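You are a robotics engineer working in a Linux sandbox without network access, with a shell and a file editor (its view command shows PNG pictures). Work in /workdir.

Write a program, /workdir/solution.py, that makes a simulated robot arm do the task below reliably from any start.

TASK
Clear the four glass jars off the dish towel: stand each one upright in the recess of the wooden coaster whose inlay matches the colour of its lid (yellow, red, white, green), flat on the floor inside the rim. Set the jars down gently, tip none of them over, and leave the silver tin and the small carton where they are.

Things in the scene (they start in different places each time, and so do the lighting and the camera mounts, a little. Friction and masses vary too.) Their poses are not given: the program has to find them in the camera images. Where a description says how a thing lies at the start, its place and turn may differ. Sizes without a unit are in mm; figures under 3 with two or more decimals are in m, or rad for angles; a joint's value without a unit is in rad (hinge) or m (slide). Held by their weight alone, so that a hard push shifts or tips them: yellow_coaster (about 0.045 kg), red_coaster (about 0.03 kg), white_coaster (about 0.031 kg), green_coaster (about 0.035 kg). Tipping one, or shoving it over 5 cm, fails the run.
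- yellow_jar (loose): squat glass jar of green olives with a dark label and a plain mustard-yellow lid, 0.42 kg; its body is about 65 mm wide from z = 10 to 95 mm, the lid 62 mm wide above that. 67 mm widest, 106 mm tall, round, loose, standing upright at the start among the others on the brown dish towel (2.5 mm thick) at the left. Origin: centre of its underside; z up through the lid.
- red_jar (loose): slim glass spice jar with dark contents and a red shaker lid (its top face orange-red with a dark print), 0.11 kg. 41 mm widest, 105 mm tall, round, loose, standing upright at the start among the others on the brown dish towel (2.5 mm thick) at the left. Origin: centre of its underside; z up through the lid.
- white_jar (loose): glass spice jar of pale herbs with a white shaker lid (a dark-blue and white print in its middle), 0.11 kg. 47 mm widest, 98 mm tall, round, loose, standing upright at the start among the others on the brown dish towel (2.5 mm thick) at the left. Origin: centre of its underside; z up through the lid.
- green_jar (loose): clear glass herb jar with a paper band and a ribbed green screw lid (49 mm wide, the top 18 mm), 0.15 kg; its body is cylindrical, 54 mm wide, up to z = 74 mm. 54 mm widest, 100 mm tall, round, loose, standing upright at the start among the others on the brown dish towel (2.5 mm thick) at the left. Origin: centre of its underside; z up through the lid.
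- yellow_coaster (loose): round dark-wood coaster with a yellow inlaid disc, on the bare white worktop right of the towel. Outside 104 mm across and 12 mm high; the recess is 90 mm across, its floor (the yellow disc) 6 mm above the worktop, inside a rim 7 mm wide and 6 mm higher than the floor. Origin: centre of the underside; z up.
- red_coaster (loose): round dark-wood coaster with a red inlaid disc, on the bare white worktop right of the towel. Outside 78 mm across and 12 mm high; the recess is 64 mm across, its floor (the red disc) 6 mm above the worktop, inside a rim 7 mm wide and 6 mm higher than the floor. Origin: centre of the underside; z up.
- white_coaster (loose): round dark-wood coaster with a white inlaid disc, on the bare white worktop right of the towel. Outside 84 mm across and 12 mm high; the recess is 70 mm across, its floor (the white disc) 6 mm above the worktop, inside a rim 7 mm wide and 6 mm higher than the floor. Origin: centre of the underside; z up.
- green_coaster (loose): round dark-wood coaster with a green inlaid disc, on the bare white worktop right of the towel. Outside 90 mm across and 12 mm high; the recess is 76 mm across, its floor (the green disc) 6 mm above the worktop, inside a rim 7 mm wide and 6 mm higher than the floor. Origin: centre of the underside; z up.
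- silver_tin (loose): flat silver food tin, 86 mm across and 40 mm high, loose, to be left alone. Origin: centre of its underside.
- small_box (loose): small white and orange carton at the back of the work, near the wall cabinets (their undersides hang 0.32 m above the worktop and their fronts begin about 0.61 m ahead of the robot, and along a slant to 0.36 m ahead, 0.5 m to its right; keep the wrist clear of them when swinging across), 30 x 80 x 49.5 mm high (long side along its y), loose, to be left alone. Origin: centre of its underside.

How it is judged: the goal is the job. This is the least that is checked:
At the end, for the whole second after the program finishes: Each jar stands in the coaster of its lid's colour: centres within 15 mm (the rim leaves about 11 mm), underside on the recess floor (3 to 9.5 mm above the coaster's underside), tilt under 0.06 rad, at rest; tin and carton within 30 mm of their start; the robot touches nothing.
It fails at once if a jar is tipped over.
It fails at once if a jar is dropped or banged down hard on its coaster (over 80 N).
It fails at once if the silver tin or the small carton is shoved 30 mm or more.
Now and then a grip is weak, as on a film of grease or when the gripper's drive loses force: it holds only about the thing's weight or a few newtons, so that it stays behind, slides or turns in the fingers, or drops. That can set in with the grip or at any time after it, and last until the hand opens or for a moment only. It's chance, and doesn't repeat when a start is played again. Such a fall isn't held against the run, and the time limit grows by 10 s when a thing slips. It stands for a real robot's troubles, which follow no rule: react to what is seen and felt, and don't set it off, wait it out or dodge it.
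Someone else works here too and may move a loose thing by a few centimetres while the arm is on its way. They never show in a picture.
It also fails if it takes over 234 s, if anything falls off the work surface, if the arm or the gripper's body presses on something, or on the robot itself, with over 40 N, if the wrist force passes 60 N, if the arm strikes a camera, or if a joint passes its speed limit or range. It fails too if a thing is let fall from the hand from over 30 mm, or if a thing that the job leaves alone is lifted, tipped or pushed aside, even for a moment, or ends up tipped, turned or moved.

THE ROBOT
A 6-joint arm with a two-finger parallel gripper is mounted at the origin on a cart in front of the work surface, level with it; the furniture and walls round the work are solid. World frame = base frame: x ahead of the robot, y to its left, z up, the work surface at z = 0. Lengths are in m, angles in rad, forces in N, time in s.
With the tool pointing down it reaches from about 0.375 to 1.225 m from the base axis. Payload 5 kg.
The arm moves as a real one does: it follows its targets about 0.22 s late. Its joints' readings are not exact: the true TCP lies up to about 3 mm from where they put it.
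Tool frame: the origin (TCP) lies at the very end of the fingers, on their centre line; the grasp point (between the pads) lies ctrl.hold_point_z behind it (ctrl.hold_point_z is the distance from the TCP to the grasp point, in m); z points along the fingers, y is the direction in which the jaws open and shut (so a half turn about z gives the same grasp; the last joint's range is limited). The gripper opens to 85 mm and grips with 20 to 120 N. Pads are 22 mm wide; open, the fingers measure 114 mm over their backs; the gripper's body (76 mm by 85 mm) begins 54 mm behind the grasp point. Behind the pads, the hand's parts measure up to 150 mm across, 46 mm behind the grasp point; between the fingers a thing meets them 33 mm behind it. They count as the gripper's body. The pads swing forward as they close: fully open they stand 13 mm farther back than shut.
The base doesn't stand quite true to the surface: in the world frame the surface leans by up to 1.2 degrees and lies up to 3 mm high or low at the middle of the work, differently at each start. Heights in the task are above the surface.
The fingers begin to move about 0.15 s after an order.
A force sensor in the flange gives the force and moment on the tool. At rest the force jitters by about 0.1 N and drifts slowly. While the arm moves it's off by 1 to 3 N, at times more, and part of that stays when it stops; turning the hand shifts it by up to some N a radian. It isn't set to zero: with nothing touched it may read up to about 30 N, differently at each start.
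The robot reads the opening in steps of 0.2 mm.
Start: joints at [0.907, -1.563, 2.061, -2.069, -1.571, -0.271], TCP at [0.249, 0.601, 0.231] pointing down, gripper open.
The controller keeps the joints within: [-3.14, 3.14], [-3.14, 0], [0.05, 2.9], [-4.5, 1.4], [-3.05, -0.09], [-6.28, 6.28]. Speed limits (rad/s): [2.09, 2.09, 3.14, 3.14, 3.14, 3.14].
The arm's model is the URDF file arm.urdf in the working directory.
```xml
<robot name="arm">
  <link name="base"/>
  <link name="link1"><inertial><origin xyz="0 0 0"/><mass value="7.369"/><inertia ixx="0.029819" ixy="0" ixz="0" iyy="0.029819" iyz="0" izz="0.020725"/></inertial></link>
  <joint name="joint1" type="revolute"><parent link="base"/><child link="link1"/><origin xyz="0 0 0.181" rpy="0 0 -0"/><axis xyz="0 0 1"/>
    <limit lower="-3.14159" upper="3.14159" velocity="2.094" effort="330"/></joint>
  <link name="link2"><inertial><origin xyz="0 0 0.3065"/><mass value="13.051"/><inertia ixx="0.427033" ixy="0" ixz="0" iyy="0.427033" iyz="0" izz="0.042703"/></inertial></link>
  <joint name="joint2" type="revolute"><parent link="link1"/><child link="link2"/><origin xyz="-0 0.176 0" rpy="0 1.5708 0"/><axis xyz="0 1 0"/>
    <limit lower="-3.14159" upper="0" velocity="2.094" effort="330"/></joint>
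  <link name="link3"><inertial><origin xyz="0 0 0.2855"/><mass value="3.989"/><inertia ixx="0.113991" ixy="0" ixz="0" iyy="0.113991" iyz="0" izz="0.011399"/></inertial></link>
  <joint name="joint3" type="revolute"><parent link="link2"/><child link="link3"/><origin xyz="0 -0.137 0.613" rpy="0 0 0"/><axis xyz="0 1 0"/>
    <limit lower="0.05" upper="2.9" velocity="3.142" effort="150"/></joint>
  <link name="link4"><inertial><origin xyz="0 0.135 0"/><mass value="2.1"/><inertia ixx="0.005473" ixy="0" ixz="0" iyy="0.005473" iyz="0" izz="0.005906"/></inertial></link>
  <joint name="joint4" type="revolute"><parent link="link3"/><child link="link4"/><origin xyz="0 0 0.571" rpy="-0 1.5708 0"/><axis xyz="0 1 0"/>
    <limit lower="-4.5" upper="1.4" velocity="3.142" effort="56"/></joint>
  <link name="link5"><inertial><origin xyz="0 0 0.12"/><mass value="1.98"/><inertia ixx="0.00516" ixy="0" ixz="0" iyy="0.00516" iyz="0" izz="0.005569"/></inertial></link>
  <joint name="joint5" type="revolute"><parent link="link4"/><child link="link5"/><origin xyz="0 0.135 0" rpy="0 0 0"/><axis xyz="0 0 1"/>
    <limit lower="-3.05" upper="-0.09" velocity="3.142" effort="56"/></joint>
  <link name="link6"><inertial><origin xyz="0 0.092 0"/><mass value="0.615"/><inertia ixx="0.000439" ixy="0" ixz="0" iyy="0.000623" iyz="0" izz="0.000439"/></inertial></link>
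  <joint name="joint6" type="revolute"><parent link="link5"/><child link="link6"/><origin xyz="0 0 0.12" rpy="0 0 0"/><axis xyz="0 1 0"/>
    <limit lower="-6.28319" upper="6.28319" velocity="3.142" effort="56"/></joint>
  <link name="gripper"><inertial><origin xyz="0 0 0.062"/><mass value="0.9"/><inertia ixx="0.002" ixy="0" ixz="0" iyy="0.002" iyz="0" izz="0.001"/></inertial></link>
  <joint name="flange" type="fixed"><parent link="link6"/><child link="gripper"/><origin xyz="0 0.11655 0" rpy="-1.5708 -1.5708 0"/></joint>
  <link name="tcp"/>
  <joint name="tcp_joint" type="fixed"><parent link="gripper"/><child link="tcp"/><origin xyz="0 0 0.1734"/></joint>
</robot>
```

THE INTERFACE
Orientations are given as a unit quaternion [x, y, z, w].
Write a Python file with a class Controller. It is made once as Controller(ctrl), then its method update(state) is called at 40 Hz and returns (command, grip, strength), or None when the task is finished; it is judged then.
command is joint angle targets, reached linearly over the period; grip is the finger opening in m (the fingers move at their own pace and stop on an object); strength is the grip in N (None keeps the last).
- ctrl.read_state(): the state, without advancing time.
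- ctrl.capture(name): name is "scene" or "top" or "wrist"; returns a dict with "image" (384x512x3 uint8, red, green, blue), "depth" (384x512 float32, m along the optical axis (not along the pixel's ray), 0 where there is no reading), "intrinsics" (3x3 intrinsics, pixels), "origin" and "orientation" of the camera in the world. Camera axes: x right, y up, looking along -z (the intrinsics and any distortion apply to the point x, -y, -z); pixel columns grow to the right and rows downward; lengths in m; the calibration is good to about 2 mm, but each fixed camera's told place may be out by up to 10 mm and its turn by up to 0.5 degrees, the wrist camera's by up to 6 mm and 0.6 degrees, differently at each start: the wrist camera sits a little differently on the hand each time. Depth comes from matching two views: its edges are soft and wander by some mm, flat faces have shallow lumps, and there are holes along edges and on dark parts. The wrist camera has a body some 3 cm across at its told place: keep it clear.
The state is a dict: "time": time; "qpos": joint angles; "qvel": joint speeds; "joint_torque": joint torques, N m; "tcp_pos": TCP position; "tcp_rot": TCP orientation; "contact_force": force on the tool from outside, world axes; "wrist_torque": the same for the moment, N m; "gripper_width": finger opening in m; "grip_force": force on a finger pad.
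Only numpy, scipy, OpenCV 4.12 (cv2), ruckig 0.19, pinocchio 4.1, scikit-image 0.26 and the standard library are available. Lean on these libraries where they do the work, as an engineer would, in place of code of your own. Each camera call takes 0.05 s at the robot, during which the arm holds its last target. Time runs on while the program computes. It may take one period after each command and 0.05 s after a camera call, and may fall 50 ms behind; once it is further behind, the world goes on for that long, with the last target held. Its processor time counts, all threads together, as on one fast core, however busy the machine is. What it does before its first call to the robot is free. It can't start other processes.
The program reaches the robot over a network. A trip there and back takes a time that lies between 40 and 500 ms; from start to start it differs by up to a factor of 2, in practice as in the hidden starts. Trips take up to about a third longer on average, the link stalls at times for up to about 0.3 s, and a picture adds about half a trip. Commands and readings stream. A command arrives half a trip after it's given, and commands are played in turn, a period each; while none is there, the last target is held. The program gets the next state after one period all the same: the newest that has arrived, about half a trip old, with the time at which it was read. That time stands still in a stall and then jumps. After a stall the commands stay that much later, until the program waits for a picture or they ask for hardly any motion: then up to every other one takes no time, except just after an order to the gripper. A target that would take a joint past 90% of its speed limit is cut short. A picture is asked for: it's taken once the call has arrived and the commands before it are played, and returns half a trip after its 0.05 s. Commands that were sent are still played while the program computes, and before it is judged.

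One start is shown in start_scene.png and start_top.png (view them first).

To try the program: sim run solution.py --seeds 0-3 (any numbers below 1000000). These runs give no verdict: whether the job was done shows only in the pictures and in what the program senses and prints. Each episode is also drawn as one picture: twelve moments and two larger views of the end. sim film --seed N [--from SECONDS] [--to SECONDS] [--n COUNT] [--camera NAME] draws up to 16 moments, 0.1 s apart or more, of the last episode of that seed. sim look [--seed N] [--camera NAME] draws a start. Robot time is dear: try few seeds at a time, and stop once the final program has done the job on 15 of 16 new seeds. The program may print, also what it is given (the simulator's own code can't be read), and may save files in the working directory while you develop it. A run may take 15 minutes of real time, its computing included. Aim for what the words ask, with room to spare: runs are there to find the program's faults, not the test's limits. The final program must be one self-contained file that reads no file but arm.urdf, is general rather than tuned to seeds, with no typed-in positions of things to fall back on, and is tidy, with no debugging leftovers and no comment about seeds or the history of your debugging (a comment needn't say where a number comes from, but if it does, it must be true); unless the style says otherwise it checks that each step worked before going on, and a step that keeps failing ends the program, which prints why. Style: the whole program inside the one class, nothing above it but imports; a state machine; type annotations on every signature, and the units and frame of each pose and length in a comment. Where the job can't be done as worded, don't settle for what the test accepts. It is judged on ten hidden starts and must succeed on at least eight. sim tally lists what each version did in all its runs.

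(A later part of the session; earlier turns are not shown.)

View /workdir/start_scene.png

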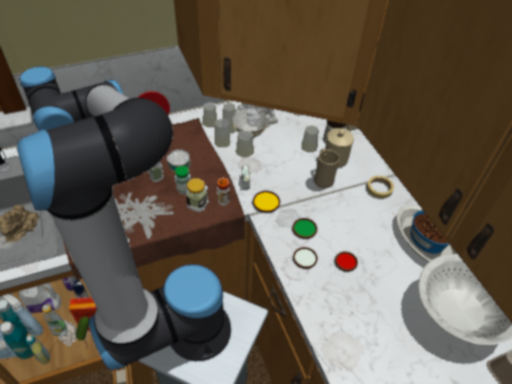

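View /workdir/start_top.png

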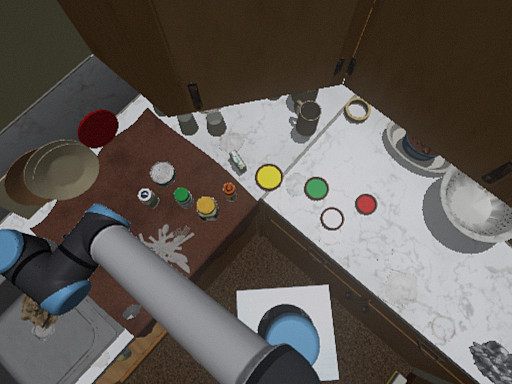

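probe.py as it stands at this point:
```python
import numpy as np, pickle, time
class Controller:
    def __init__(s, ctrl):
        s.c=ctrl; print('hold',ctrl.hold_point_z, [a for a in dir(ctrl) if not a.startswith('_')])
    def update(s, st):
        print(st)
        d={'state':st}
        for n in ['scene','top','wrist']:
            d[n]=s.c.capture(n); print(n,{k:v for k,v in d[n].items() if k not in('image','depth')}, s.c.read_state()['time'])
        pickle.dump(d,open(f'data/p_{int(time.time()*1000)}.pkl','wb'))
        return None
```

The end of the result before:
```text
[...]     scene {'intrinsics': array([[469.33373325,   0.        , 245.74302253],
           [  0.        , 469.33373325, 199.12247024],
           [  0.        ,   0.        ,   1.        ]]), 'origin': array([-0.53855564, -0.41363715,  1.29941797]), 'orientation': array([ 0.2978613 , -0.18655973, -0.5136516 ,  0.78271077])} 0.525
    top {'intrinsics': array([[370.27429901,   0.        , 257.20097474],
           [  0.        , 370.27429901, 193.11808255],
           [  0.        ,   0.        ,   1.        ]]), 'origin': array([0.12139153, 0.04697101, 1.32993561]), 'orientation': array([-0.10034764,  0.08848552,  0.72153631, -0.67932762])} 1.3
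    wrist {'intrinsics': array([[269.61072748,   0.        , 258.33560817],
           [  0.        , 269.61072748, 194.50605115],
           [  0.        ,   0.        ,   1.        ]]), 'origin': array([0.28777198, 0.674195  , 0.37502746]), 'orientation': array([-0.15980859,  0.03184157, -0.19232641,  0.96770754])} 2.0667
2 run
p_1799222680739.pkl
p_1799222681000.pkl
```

```bash
cd /workdir; cat > viz.py <<'E'
import numpy as np, pickle, cv2, glob
from scipy.spatial.transform import Rotation as R
def cloud(c):
    K=c['intrinsics']; v,u=np.mgrid[:384,:512]; d=c['depth']
    p=np.stack([(u-K[0,2])/K[0,0]*d,-(v-K[1,2])/K[1,1]*d,-d],-1)
    return p@R.from_quat(c['orientation']).as_matrix().T+c['origin']
def zimg(c,lo=-.02,hi=.14):
    P=cloud(c); z=np.clip((P[...,2]-lo)/(hi-lo),0,1); im=cv2.applyColorMap((z*255).astype(np.uint8),cv2.COLORMAP_TURBO); im[c['depth']==0]=0; return im
if __name__=='__main__':
    d=pickle.load(open(sorted(glob.glob('data/p_*'))[0],'rb'))
    rows=[np.hstack([d[n]['image'][...,::-1],zimg(d[n])]) for n in ['scene','top','wrist']]
    cv2.imwrite('m.png',np.vstack(rows))
    st=d['state'];Rt=R.from_quat(st['tcp_rot']).as_matrix()
    print(Rt, Rt.T@(d['wrist']['origin']-st['tcp_pos']), Rt.T@R.from_quat(d['wrist']['orientation']).as_matrix())
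    # bird view
    im=np.zeros((900,1000,3),np.uint8); H=np.full((900,1000),-1.)
    for n in ['scene','top']:
        P=cloud(d[n])[d[n]['depth']>0]; C=d[n]['image'][d[n]['depth']>0]
        for p,c in sorted(zip(P.tolist(),C.tolist()),key=lambda t:t[0][2]):
            r=int((1.2-p[0])*600); cc=int((0.85-p[1])*600)
            if 0<=r<900 and 0<=cc<1000 and -.05<p[2]<.8: 
                cv2.circle(im,(cc,r),1,c[::-1] if p[2]<.25 else (255,int(p[2]*300),0),-1)
    for x in np.arange(0,1.2,.2): cv2.line(im,(0,int((1.2-x)*600)),(999,int((1.2-x)*600)),(0,0,255)); cv2.putText(im,f'{x:.1f}',(0,int((1.2-x)*600)),0,.5,(0,255,255))
    for y in np.arange(-.8,.85,.2): cv2.line(im,(int((.85-y)*600),0),(int((.85-y)*600),899),(0,0,255)); cv2.putText(im,f'{y:.1f}',(int((.85-y)*600),20),0,.5,(0,255,255))
    cv2.imwrite('m2.png',im)
E
python viz.py
```

View /workdir/m.png

View /workdir/m2.png

```text
[[ 3.82776745e-01  9.23840874e-01  6.48390612e-05]
 [ 9.23840870e-01 -3.82776749e-01  8.12450743e-05]
 [ 9.98764055e-05  2.88022497e-05 -9.99999995e-01]] [ 0.08298888  0.00778103 -0.14367928] [[ 3.98612557e-04  9.46862456e-01  3.21638509e-01]
 [ 9.99999903e-01 -4.36856253e-04  4.67303082e-05]
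 [ 1.84756968e-04  3.21638459e-01 -9.46862539e-01]]
```

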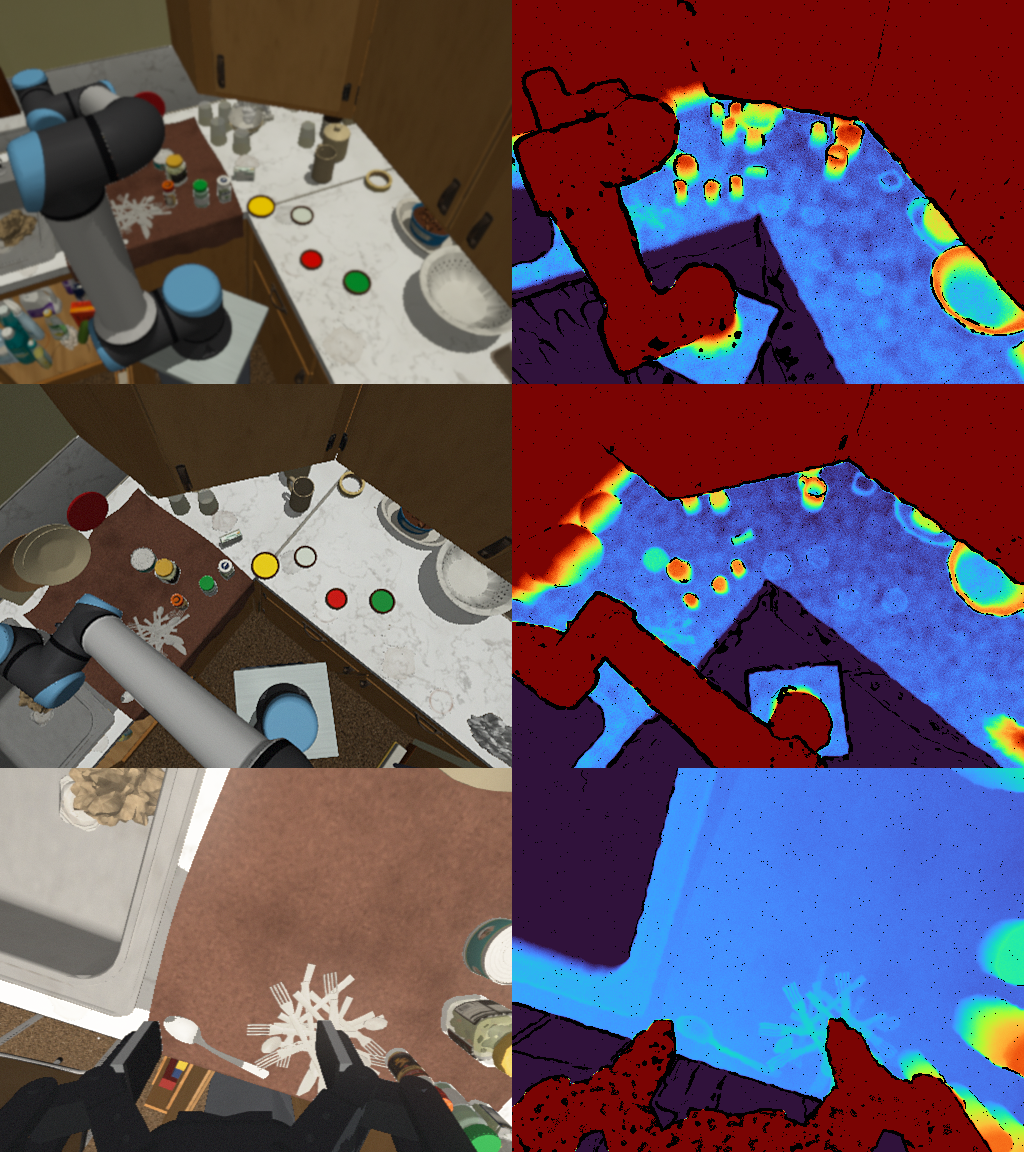

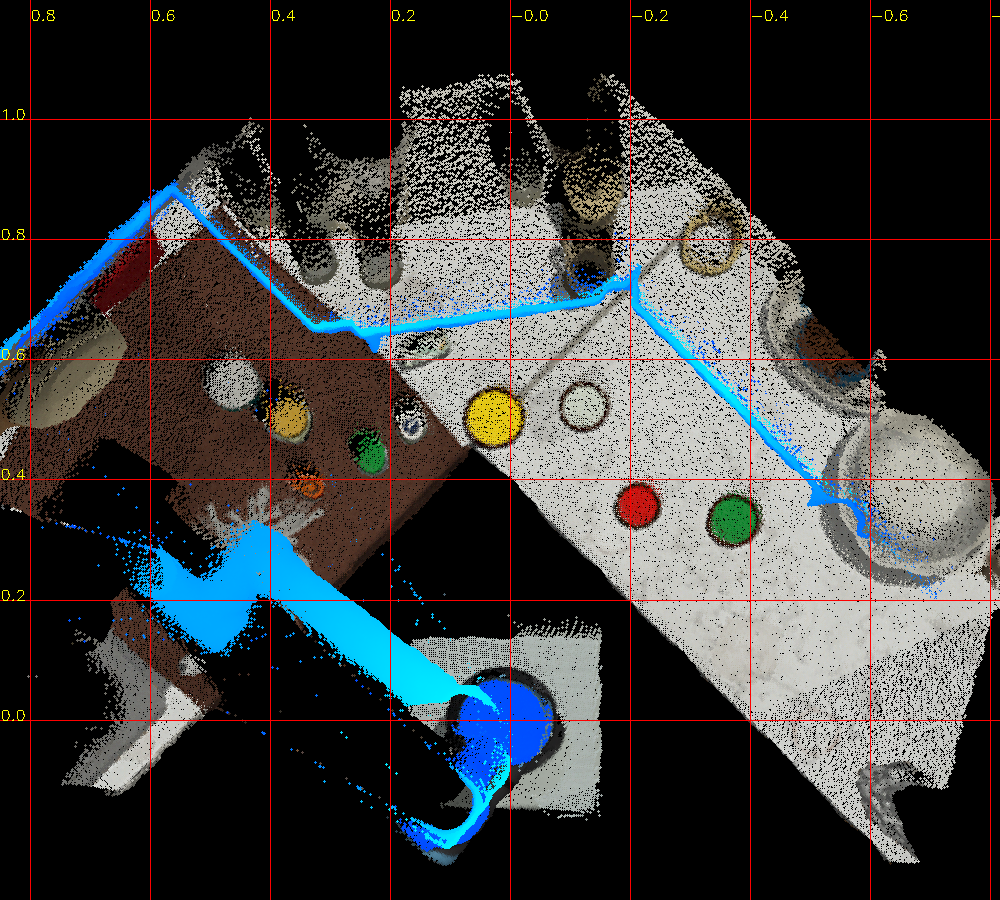

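```bash
cd /workdir; cat > probe.py <<'E'
import numpy as np, pickle, time, pinocchio as pin
class Controller:
    def __init__(s, ctrl):
        s.c=ctrl; s.m=pin.buildModelFromUrdf('arm.urdf'); s.d=s.m.createData(); s.f=s.m.getFrameId('tcp'); s.g=None; s.log=[]; s.pics=[]
    def ik(s,p):
        c,n=np.cos(p[3]),np.sin(p[3]); T=pin.SE3(np.array([[c,n,0],[n,-c,0],[0,0,-1.]]),p[:3].copy())
        for i in range(4):
            pin.framesForwardKinematics(s.m,s.d,s.q); e=pin.log6(s.d.oMf[s.f].actInv(T)).vector
            s.q=s.q+np.linalg.solve(pin.computeFrameJacobian(s.m,s.d,s.q,s.f),e)
    def go(s,p):
        p=np.array(p,float); a=s.p; T=max(np.linalg.norm((p-a)[:3])/.2,abs(p[3]-a[3])/1.1,.7); n=int(T*40)
        for i in range(1,n+1):
            t=i/n; s.ik(a+(p-a)*(10*t**3-15*t**4+6*t**5)); yield
        s.p=p
        for i in range(16): yield
    def snap(s,n='wrist'):
        c=s.c.capture(n); c['name']=n; c['q']=s.q.copy(); c['p']=s.p.copy(); c['st']=s.c.read_state(); s.pics.append(c)
    def run(s):
        s.snap('top'); s.snap('scene')
        for p in [(.45,.33,.24,1.18),(.45,.33,.24,2.2),(.50,.33,.24,3.14),(.50,.33,.15,3.14),(.5,.1,.24,3.14),(.45,-.15,.24,3.14),(.42,-.15,.24,4.6),(.42,-.15,.24,1.6),(.42,-.15,.24,0.2)]:
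            yield from s.go(p); s.snap(); yield
        s.snap('top'); s.snap('scene')
        pickle.dump((s.pics,s.log),open(f'data/v_{int(time.time()*1000)}.pkl','wb'))
    def update(s, st):
        s.st=st
        if s.g is None:
            s.q=st['qpos'].copy(); s.p=np.r_[st['tcp_pos'],s.q[0]-s.q[5]]; s.g=s.run()
        try: next(s.g)
        except StopIteration: return None
        s.log.append((st,s.q.copy()))
        return s.q,.085,None
E
sim run probe.py --seeds 4-6; python - <<'E'
import pickle,glob,cv2,numpy as np
from viz import *
for k,f in enumerate(sorted(glob.glob('data/v_*'))):
    P,L=pickle.load(open(f,'rb'))
    im=[p['image'][...,::-1] for p in P[2:]]+[zimg(P[4])]
    cv2.imwrite(f'm{k}.png',np.vstack([np.hstack(im[i:i+3]) for i in range(0,12,3)]))
E
```

View /workdir/m0.png

View /workdir/m2.png

```text
seed 4: ran (24.42 s, 0.06 s of it while the program computed)
  peaks (forces smoothed over 0.04 s; joint_speed as a share of its limit): {'wrist_N': 1.22, 'joint_speed': 0.64}
seed 5: ran (28.02 s, 0.07 s of it while the program computed)
  peaks (forces smoothed over 0.04 s; joint_speed as a share of its limit): {'wrist_N': 1.23, 'joint_speed': 0.64}
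seed 6: ran (25.63 s)
  peaks (forces smoothed over 0.04 s; joint_speed as a share of its limit): {'wrist_N': 1.31, 'joint_speed': 0.64}
seed 4 drawn, picture: /workdir/pics/film_5_4.png
seed 5 drawn, picture: /workdir/pics/film_5_5.png
seed 6 drawn, picture: /workdir/pics/film_5_6.png
3 run
```

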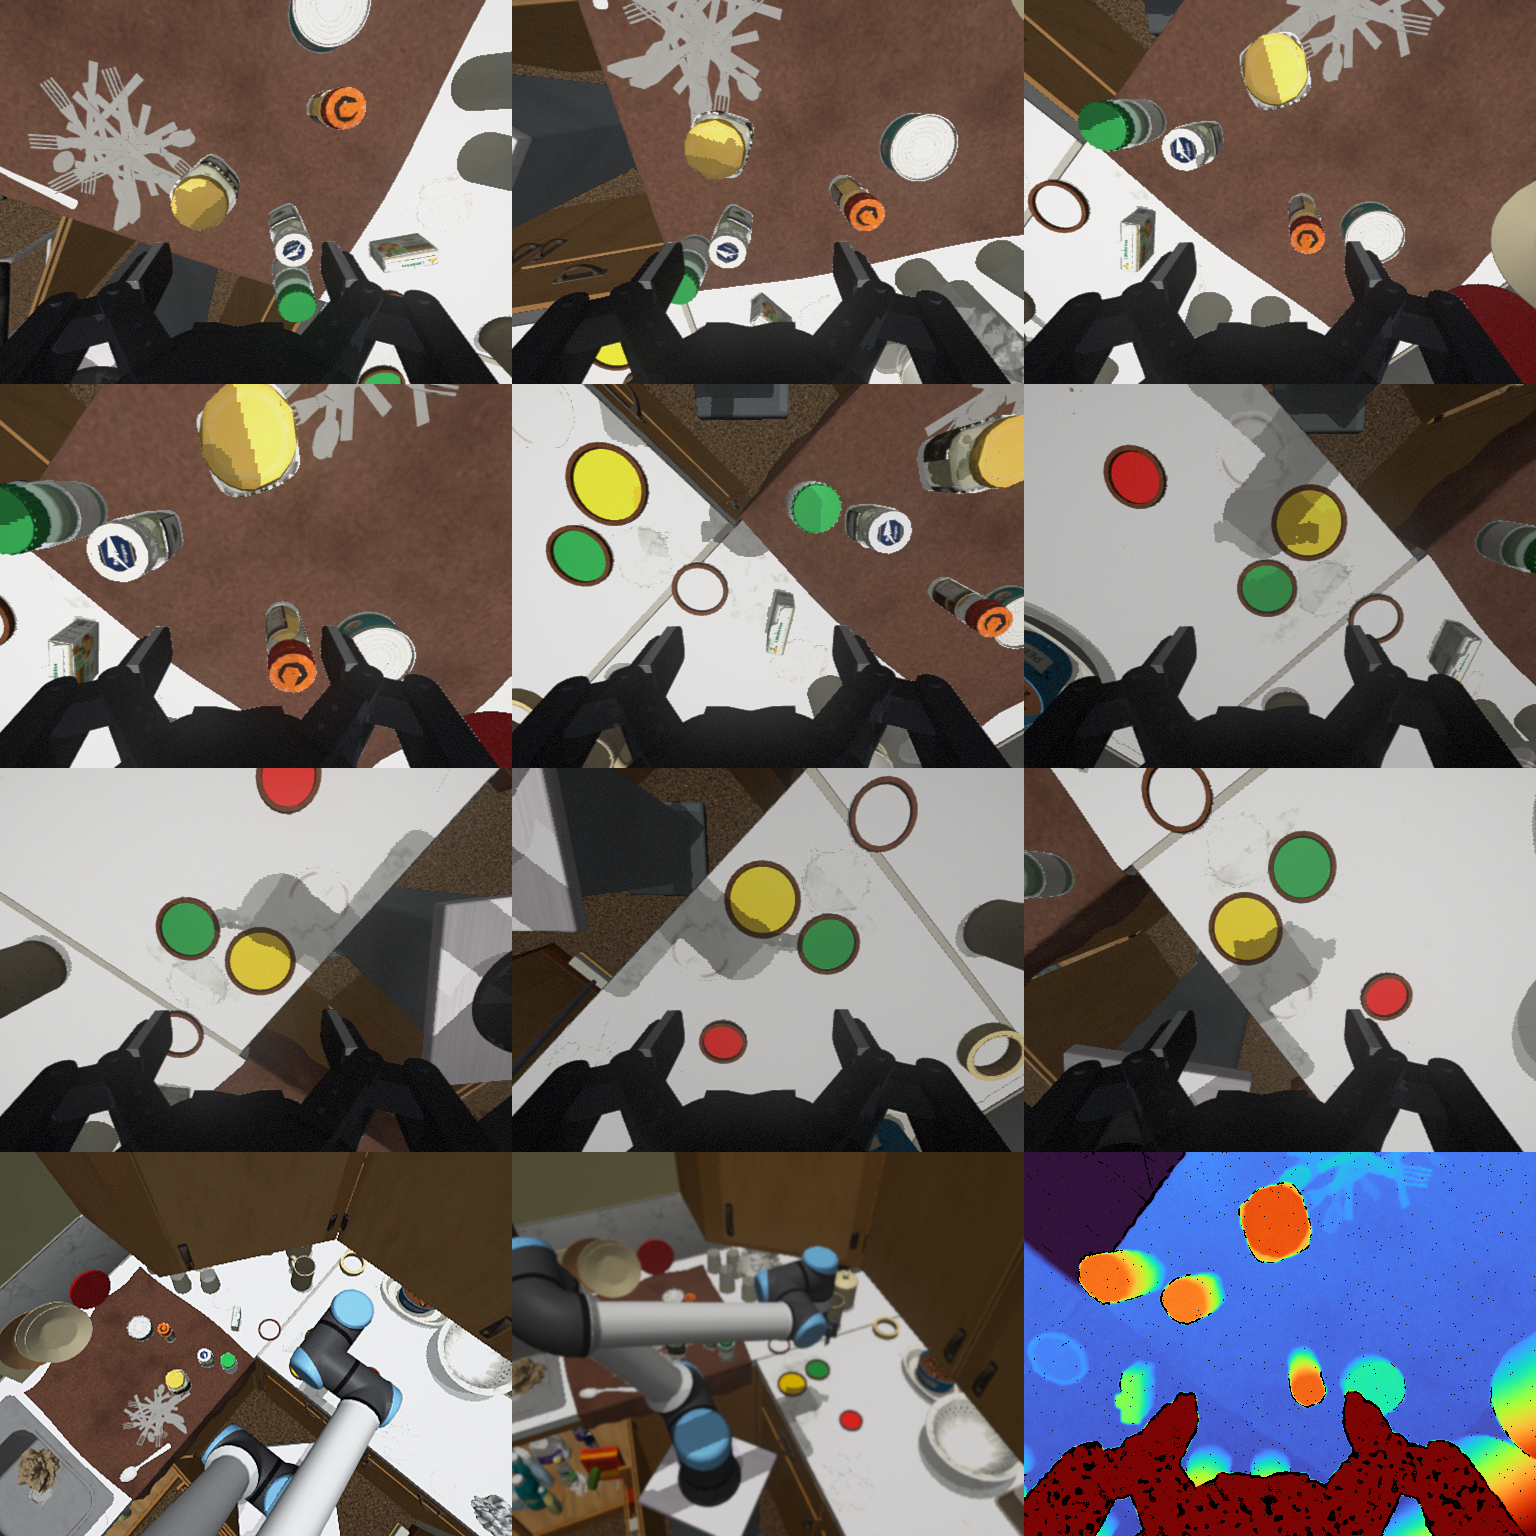

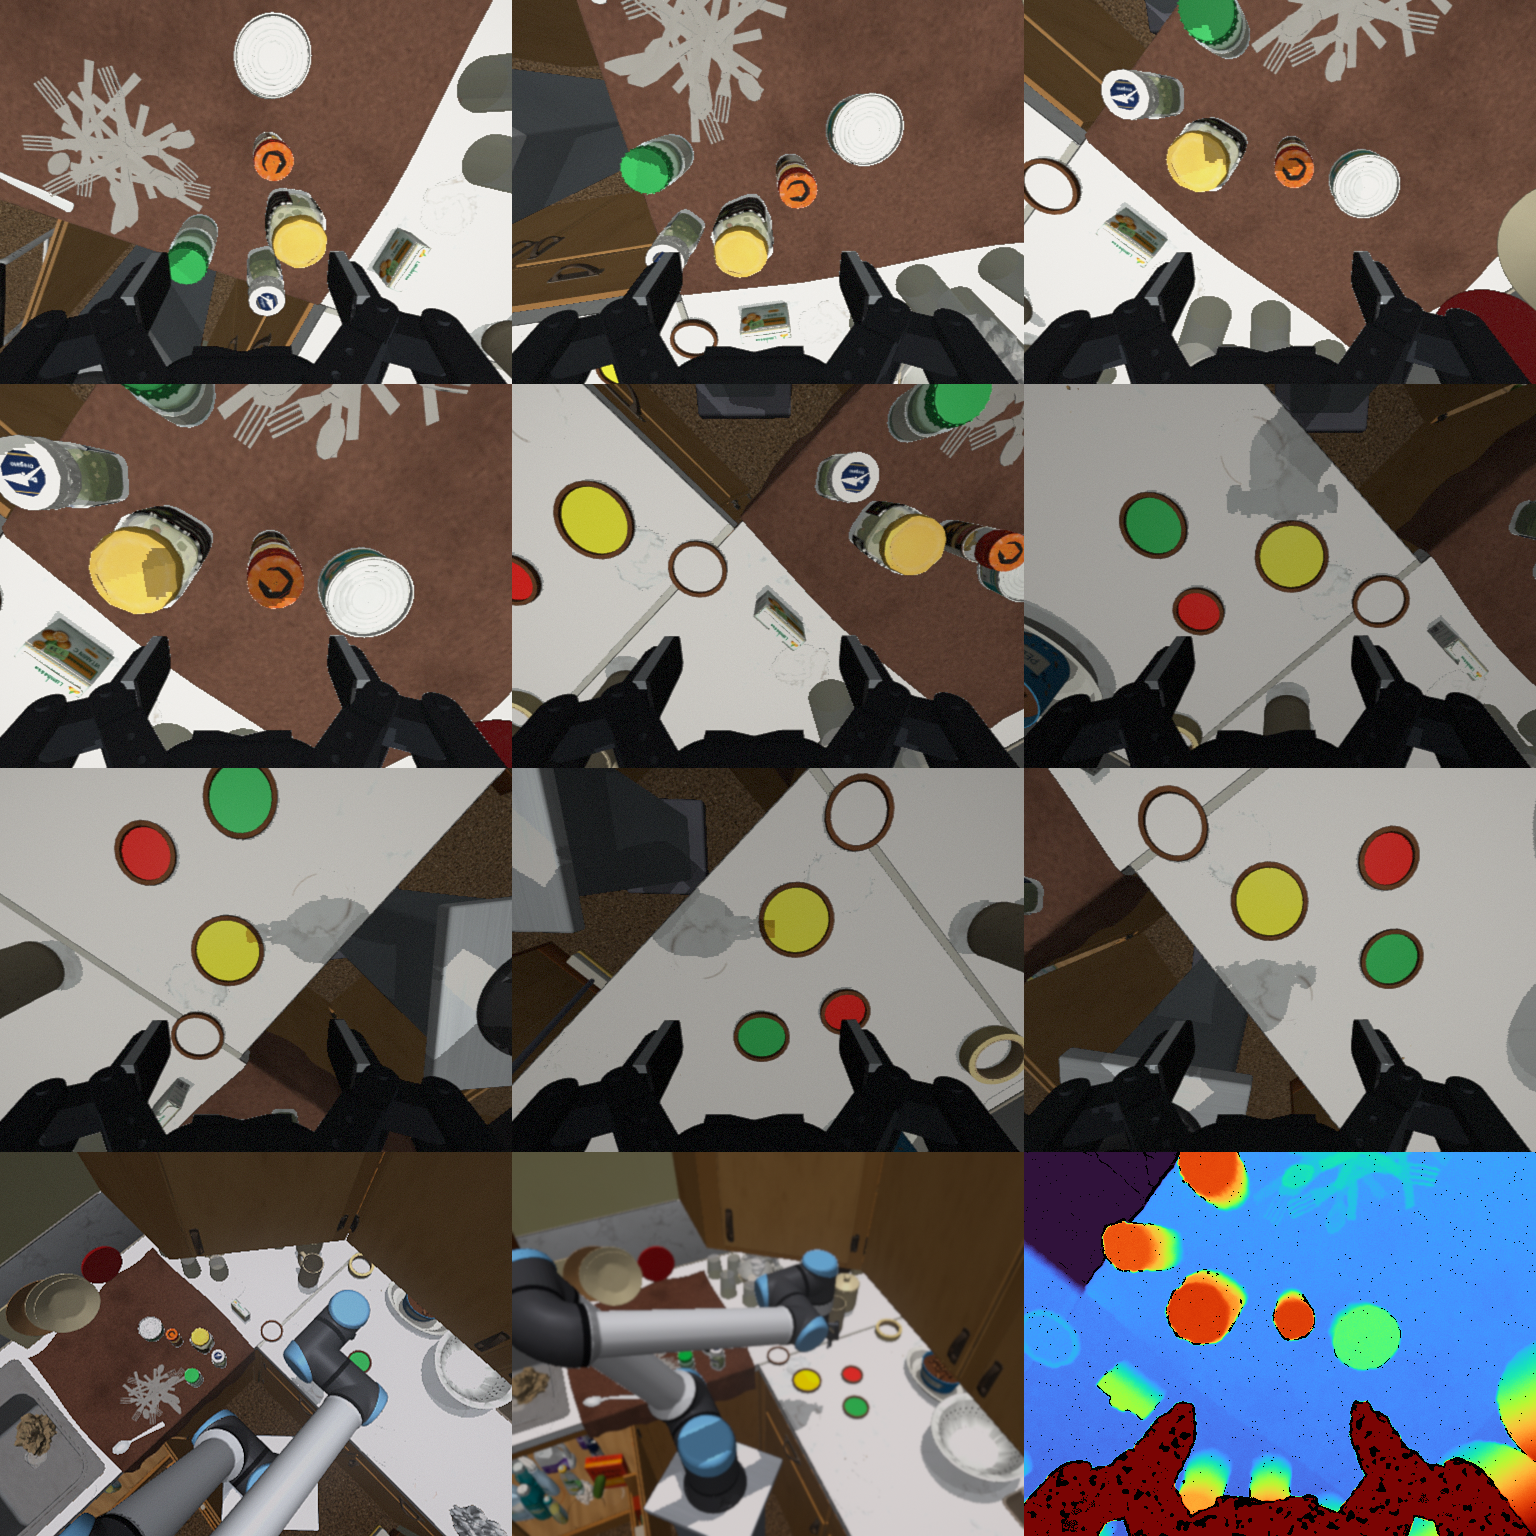

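```bash
cd /workdir; python - <<'E'
import pickle,glob,cv2,numpy as np
from viz import *
F=sorted(glob.glob('data/v_*'))
rows=[]
for f in F:
    P,L=pickle.load(open(f,'rb'))
    row=[]
    for k in (3,4):
        c=P[k]; X=cloud(c)[c['depth']>0]; C=c['image'][c['depth']>0]
        im=np.zeros((520,700,3),np.uint8)
        m=(X[:,2]>.02)&(X[:,2]<.13); X=X[m]; o=np.argsort(X[:,2]); X=X[o]
        r=((.6-X[:,0])*2000).astype(int); cc=((.48-X[:,1])*2000).astype(int); ok=(r>=0)&(r<520)&(cc>=0)&(cc<700)
        col=cv2.applyColorMap((np.clip((X[:,2]-.02)/.1,0,1)*255).astype(np.uint8)[:,None],cv2.COLORMAP_TURBO)[:,0]
        im[r[ok],cc[ok]]=col[ok]; row.append(cv2.dilate(im,np.ones((2,2))))
    rows.append(np.hstack(row))
    t=np.array([l[0]['time'] for l in L]); Fo=np.array([l[0]['contact_force'] for l in L])
    for p in P[2:11]: 
        i=np.searchsorted(t,p['st']['time'])-3
        Rt=R.from_quat(p['st']['tcp_rot']).as_matrix()
        print(np.round(p['st']['time'],2), np.round(Fo[i-6:i].mean(0),2), np.round(np.abs(p['q']-p['st']['qpos']).max(),5), np.round(Rt.T@(p['origin']-p['st']['tcp_pos']),4))
    print('std',Fo.std(0), np.ptp(Fo,axis=0))
cv2.imwrite('m.png',np.vstack(rows))
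try:
    import matplotlib; print('mpl')
except Exception as e: print(e)
E
```

View /workdir/m.png

```text
3.56 [-16.17  -1.43  -4.78] 8e-05 [ 0.0831  0.0076 -0.1437]
5.5 [-15.33  -1.97  -4.53] 0.002 [ 0.0828  0.0091 -0.1437]
7.32 [-12.85  -1.72  -5.13] 0.00064 [ 0.0831  0.008  -0.1437]
9.02 [-12.62  -0.58  -5.39] 0.00014 [ 0.083   0.0078 -0.1441]
11.27 [-12.97  -2.07  -5.18] 9e-05 [ 0.083   0.0081 -0.1436]
13.48 [-12.6   -1.65  -5.11] 0.00014 [ 0.0829  0.0081 -0.1437]
15.81 [-12.58   1.64  -5.56] 0.00039 [ 0.083   0.0079 -0.1437]
19.54 [-15.61  -1.95  -4.84] 8e-05 [ 0.083   0.0077 -0.1437]
21.75 [-17.32   0.75  -4.87] 0.00045 [ 0.083   0.0075 -0.1437]
std [1.88695733 1.1990935  0.48689563] [7.10431099 5.64094325 3.17737146]
4.31 [  3.36 -17.12  -2.19] 3e-05 [ 0.0831  0.0076 -0.1437]
6.55 [  3.24 -17.24  -3.88] 0.00019 [ 0.083   0.008  -0.1437]
8.63 [  1.32 -19.08  -3.46] 0.00039 [ 0.0832  0.0083 -0.1437]
10.62 [  2.68 -20.33  -1.36] 6e-05 [ 0.083   0.0078 -0.144 ]
13.11 [  3.13 -20.04  -2.62] 5e-05 [ 0.083   0.0081 -0.1436]
15.63 [  2.79 -20.05  -2.95] 8e-05 [ 0.0829  0.0083 -0.1437]
18.16 [  5.38 -20.74  -3.09] 0.00024 [ 0.083   0.008  -0.1437]
22.22 [  3.71 -17.69  -2.47] 4e-05 [ 0.083   0.0077 -0.1437]
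24.72 [  4.28 -17.03  -4.21] 0.00019 [ 0.083   0.0075 -0.1437]
std [1.02432098 1.50429122 0.5361677 ] [5.69579595 6.17336114 4.57614223]
3.79 [-7.63 18.44  1.97] 5e-05 [ 0.0831  0.0076 -0.1437]
5.78 [-9.39 19.43  2.53] 0.00043 [ 0.083   0.0081 -0.1437]
7.71 [-11.45  17.38   2.85] 0.00046 [ 0.0832  0.0082 -0.1437]
9.48 [-11.49  16.28   3.34] 0.00011 [ 0.083   0.0078 -0.144 ]
11.81 [-12.08  15.59   2.88] 7e-05 [ 0.083   0.0081 -0.1436]
14.12 [-11.71  14.99   1.91] 0.00036 [ 0.0826  0.0091 -0.1437]
16.56 [-8.99 13.57  2.08] 0.00019 [ 0.083   0.0079 -0.1437]
20.52 [-8.83 19.04  2.55] 2e-05 [ 0.083   0.0076 -0.1437]
22.82 [-6.03 17.88  2.08] 0.00037 [ 0.083   0.0076 -0.1437]
std [1.7177262  2.03358106 0.50004126] [7.61949286 8.28520444 3.7064332 ]
No module named 'matplotlib'
```

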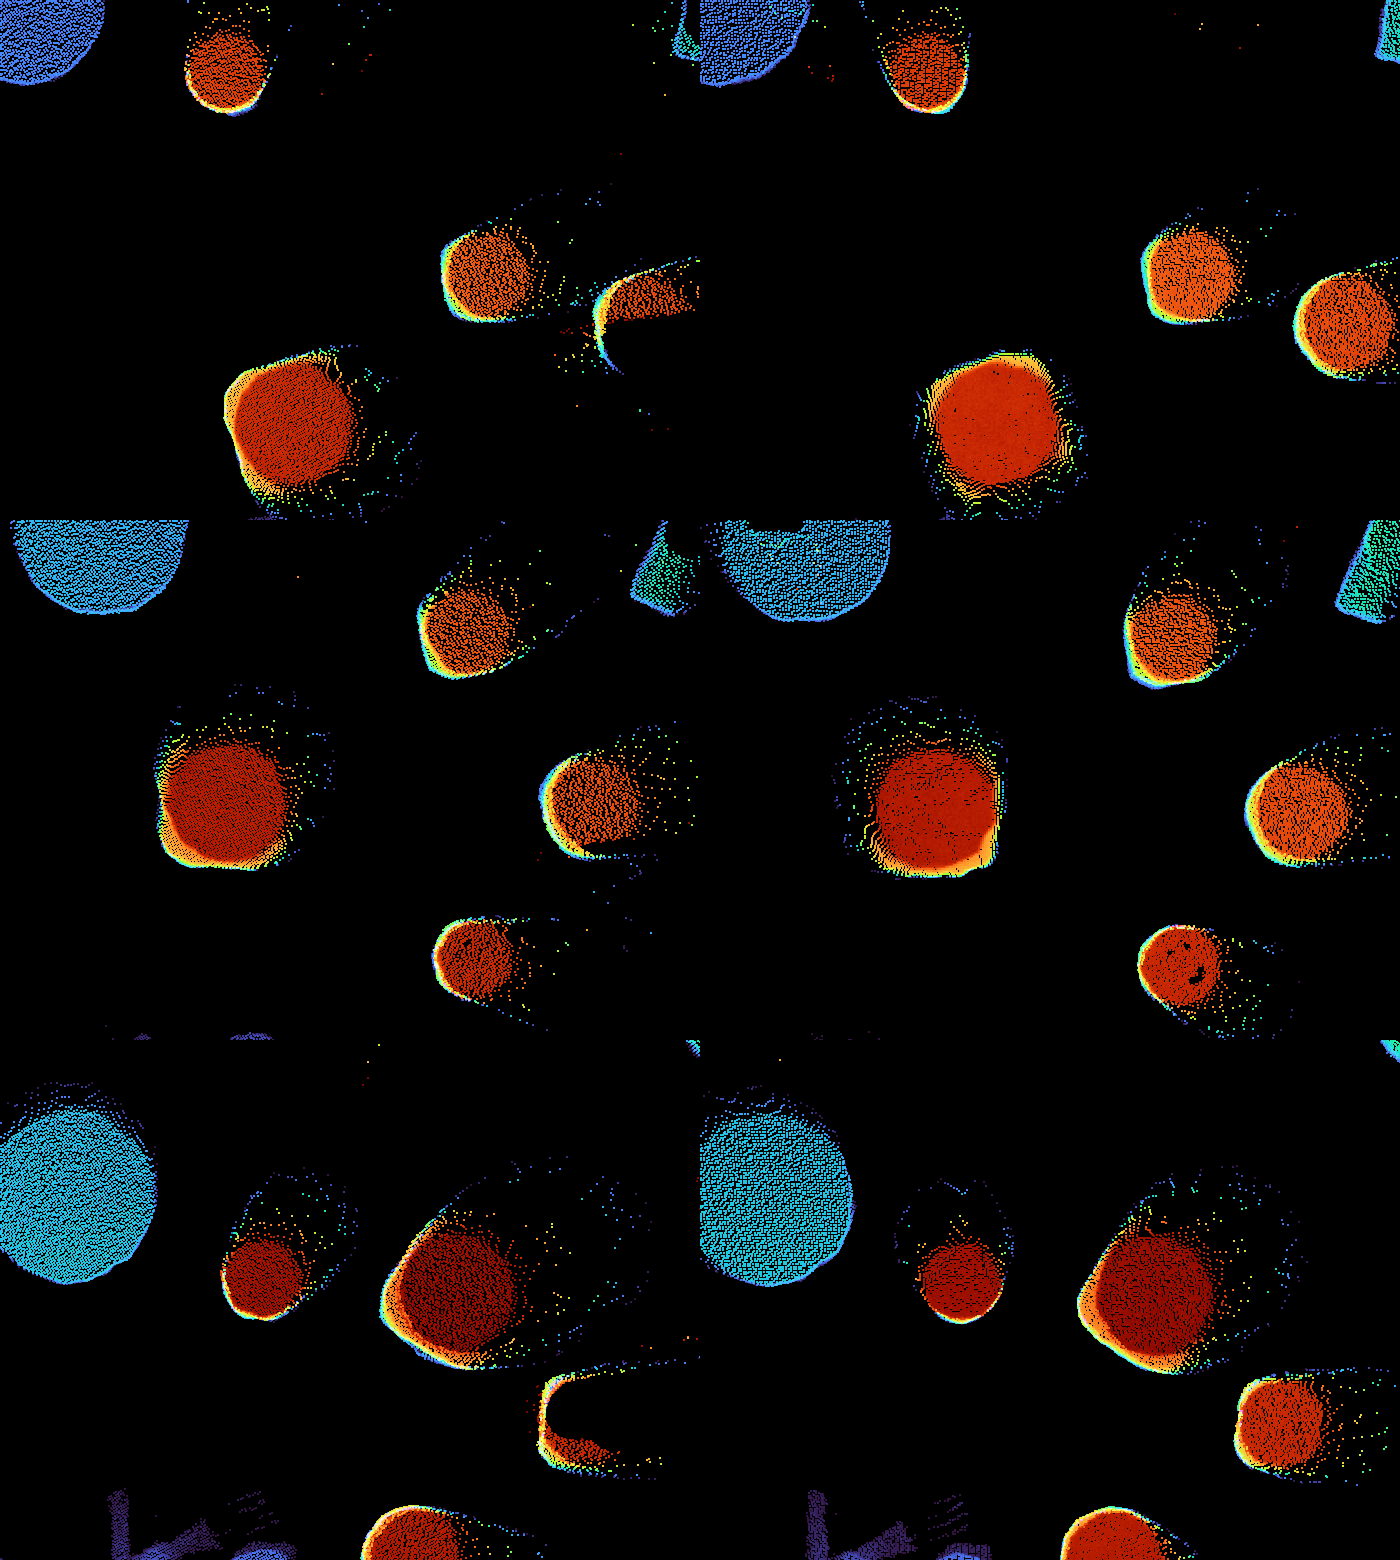

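```bash
cd /workdir; cat >> viz.py <<'E'
def plot(t,series,W=1500,Hh=130):
    out=[]
    for name,y in series:
        im=np.full((Hh,W,3),255,np.uint8); y=np.asarray(y,float); lo,hi=np.nanmin(y),np.nanmax(y)+1e-9
        pts=np.c_[(t-t[0])/(t[-1]-t[0])*(W-1),(Hh-6)-(y-lo)/(hi-lo)*(Hh-12)].astype(np.int32)
        step=max(1,int((t[-1]-t[0])/30))
        for s in range(int(t[0])+1,int(t[-1])+1,step):
            x=int((s-t[0])/(t[-1]-t[0])*(W-1)); cv2.line(im,(x,0),(x,Hh),(225,225,225)); cv2.putText(im,str(s),(x,Hh-3),0,.35,(90,90,90))
        cv2.polylines(im,[pts],False,(200,0,0)); cv2.putText(im,f'{name} [{lo:.4g},{hi:.4g}]',(5,14),0,.5,(0,0,200)); im[-1]=0; out.append(im)
    return np.vstack(out)
E
python - <<'E'
from viz import *
F=sorted(glob.glob('data/v_*'));o=[]
for f in F[:2]:
    P,L=pickle.load(open(f,'rb'))
    t=np.array([l[0]['time'] for l in L]); Fo=np.array([l[0]['contact_force'] for l in L]); X=np.array([l[0]['tcp_pos'] for l in L])
    o.append(plot(t,[('fz',Fo[:,2]),('fx',Fo[:,0]),('y',X[:,1]),('z',X[:,2]),('qerr',[np.abs(l[1]-l[0]['qpos']).max()**.5 for l in L])]))
cv2.imwrite('m.png',np.vstack(o))
E
```

View /workdir/m.png

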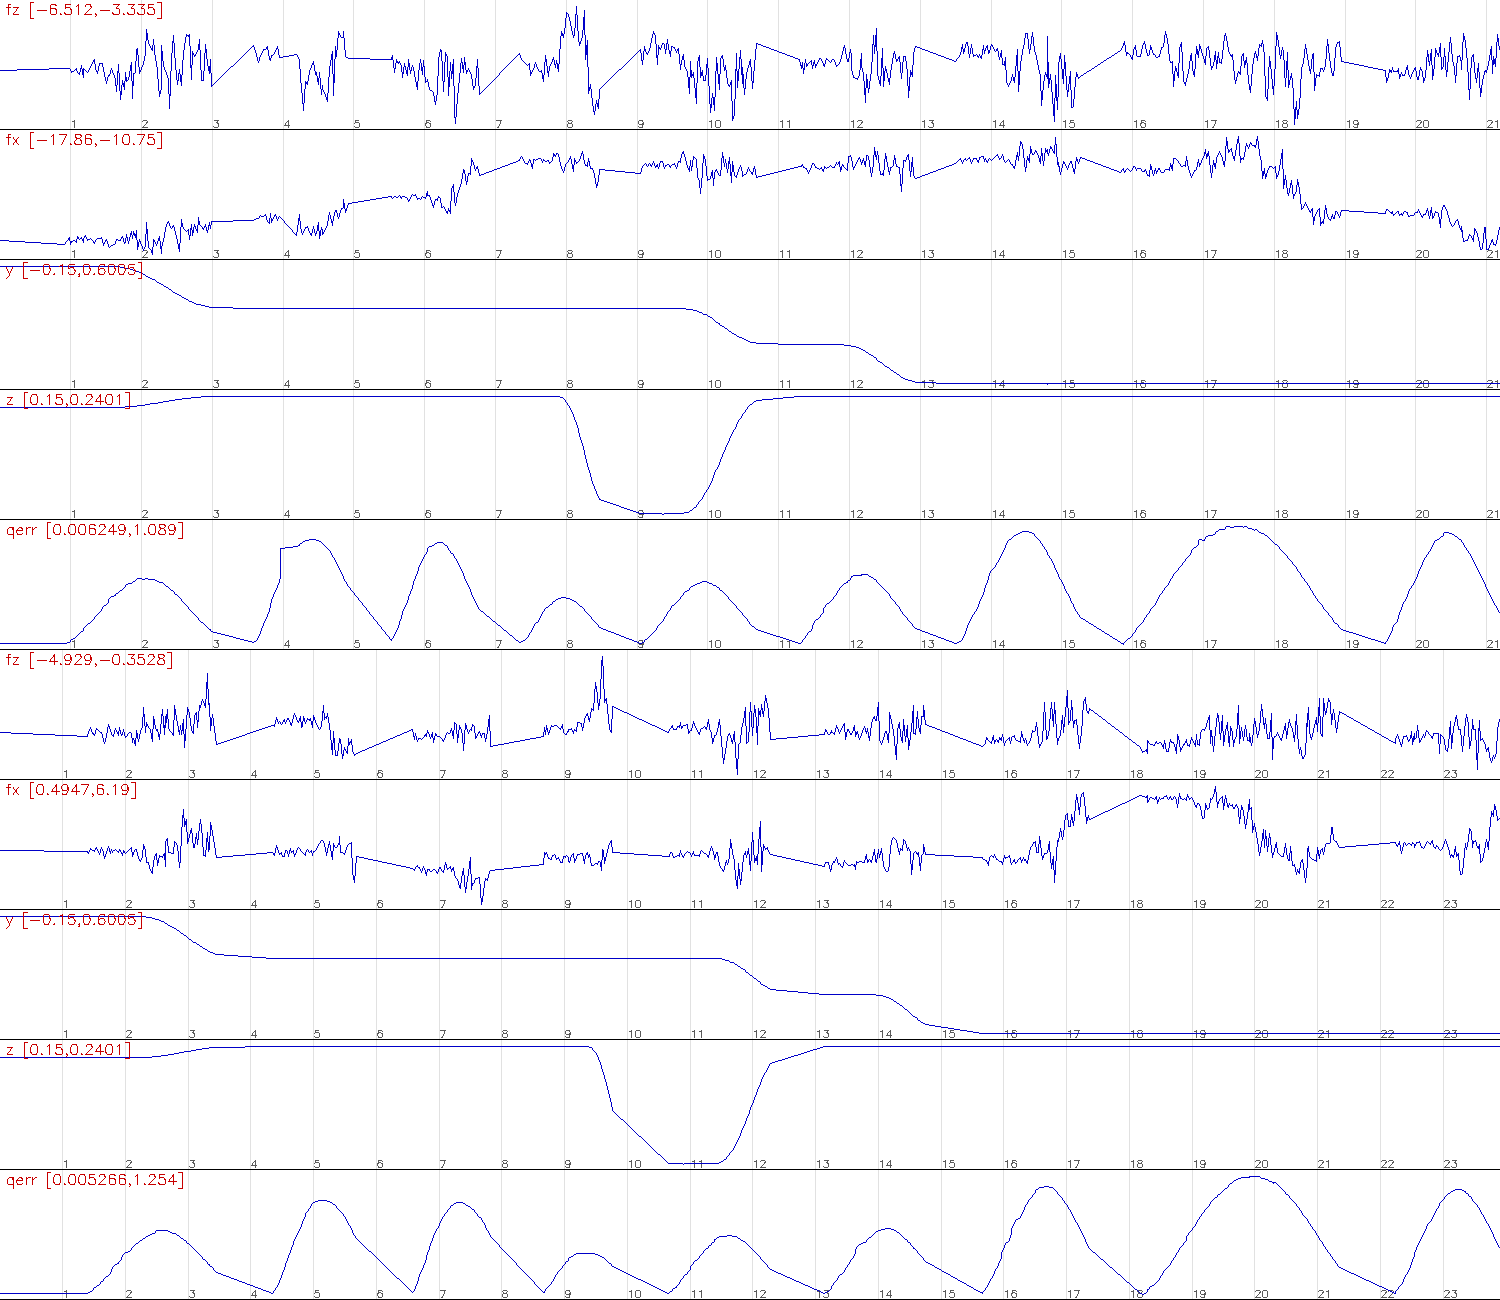

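```bash
cd /workdir; for s in $(seq 10 49); do sim look --seed $s --camera top; done | awk '{print $2}' > looks.txt; python - <<'E'
from viz import *
d=pickle.load(open(sorted(glob.glob('data/p_*'))[0],'rb'))['top']; P=cloud(d); K=d['intrinsics']
sift=cv2.SIFT_create(contrastThreshold=.01); g=lambda im: cv2.resize(cv2.cvtColor(im,cv2.COLOR_BGR2GRAY),None,fx=2,fy=2)
k0,d0=sift.detectAndCompute(g(d['image'][...,::-1].copy()),None)
im=np.full((800,1300,3),255,np.uint8); px=lambda p:(int((.65-p[1])*1000),int((.9-p[0])*1000))
for p in P[(P[...,2]>.28)&(P[...,2]<.6)&(d['depth']>0)]: cv2.circle(im,px(p),1,(255,200,100))
for p in P[(abs(P[...,2])<.02)&(d['depth']>0)]: cv2.circle(im,px(p),0,(170,170,170))
mind=[]
for f in open('looks.txt').read().split():
    I=cv2.imread(f); k,de=sift.detectAndCompute(g(I),None)
    M=[a for a,b in cv2.BFMatcher().knnMatch(d0,de,k=2) if a.distance<.8*b.distance]
    uv=np.array([k0[m.queryIdx].pt for m in M])/2; X=P[uv[:,1].round().astype(int),uv[:,0].round().astype(int)]
    ok,rv,tv,inl=cv2.solvePnPRansac(X,np.array([k[m.trainIdx].pt for m in M])/2,K,None,reprojectionError=2,iterationsCount=1000)
    Rm=cv2.Rodrigues(rv)[0]; o=-Rm.T@tv.ravel(); H=cv2.cvtColor(I,cv2.COLOR_BGR2HSV); J=[]
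    for col,(a,b) in {(0,200,220):(19,35),(0,160,0):(55,85),(0,0,255):(0,14)}.items():
        m=((H[...,0]>=a)&(H[...,0]<=b)|((a==0)&(H[...,0]>172)))&(H[...,1]>(170 if a==0 else 120))&(H[...,2]>110)
        n,l,st,ce=cv2.connectedComponentsWithStats(m.astype(np.uint8))
        for i in range(1,n):
            if st[i,4]<35: continue
            r=Rm.T@np.linalg.solve(K,[*ce[i],1]); p=o+r*(0.005-o[2])/r[2]
            jar=p[1]>.1
            if jar: p=o+r*(0.105-o[2])/r[2]
            if p[0]<.68 and abs(p[1])<.55: cv2.circle(im,px(p),5,col,-1 if jar else 2); J+= [p] if jar else []
    if len(J)==3: mind.append(min(np.linalg.norm(J[i]-J[i-1]) for i in range(3)))
for x in np.arange(.1,.9,.1): cv2.line(im,px((x,.65)),px((x,-.65)),(200,200,200)); cv2.putText(im,f'{x:.1f}',px((x,.65)),0,.5,0)
for y in np.arange(-.6,.65,.1): cv2.line(im,px((.9,y)),px((.1,y)),(200,200,200)); cv2.putText(im,f'{y:.1f}',px((.88,y)),0,.5,0)
cv2.imwrite('m.png',im); print(np.sort(mind).round(3))
E
```

View /workdir/m.png

```text
[0.076 0.077 0.08  0.082 0.083 0.084 0.084 0.085 0.085 0.085 0.087 0.087
 0.088 0.089 0.093 0.094 0.098 0.098 0.098 0.101 0.102 0.102 0.103 0.105
 0.106 0.112 0.114 0.117 0.119 0.127 0.128 0.132 0.144 0.146 0.162]
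```

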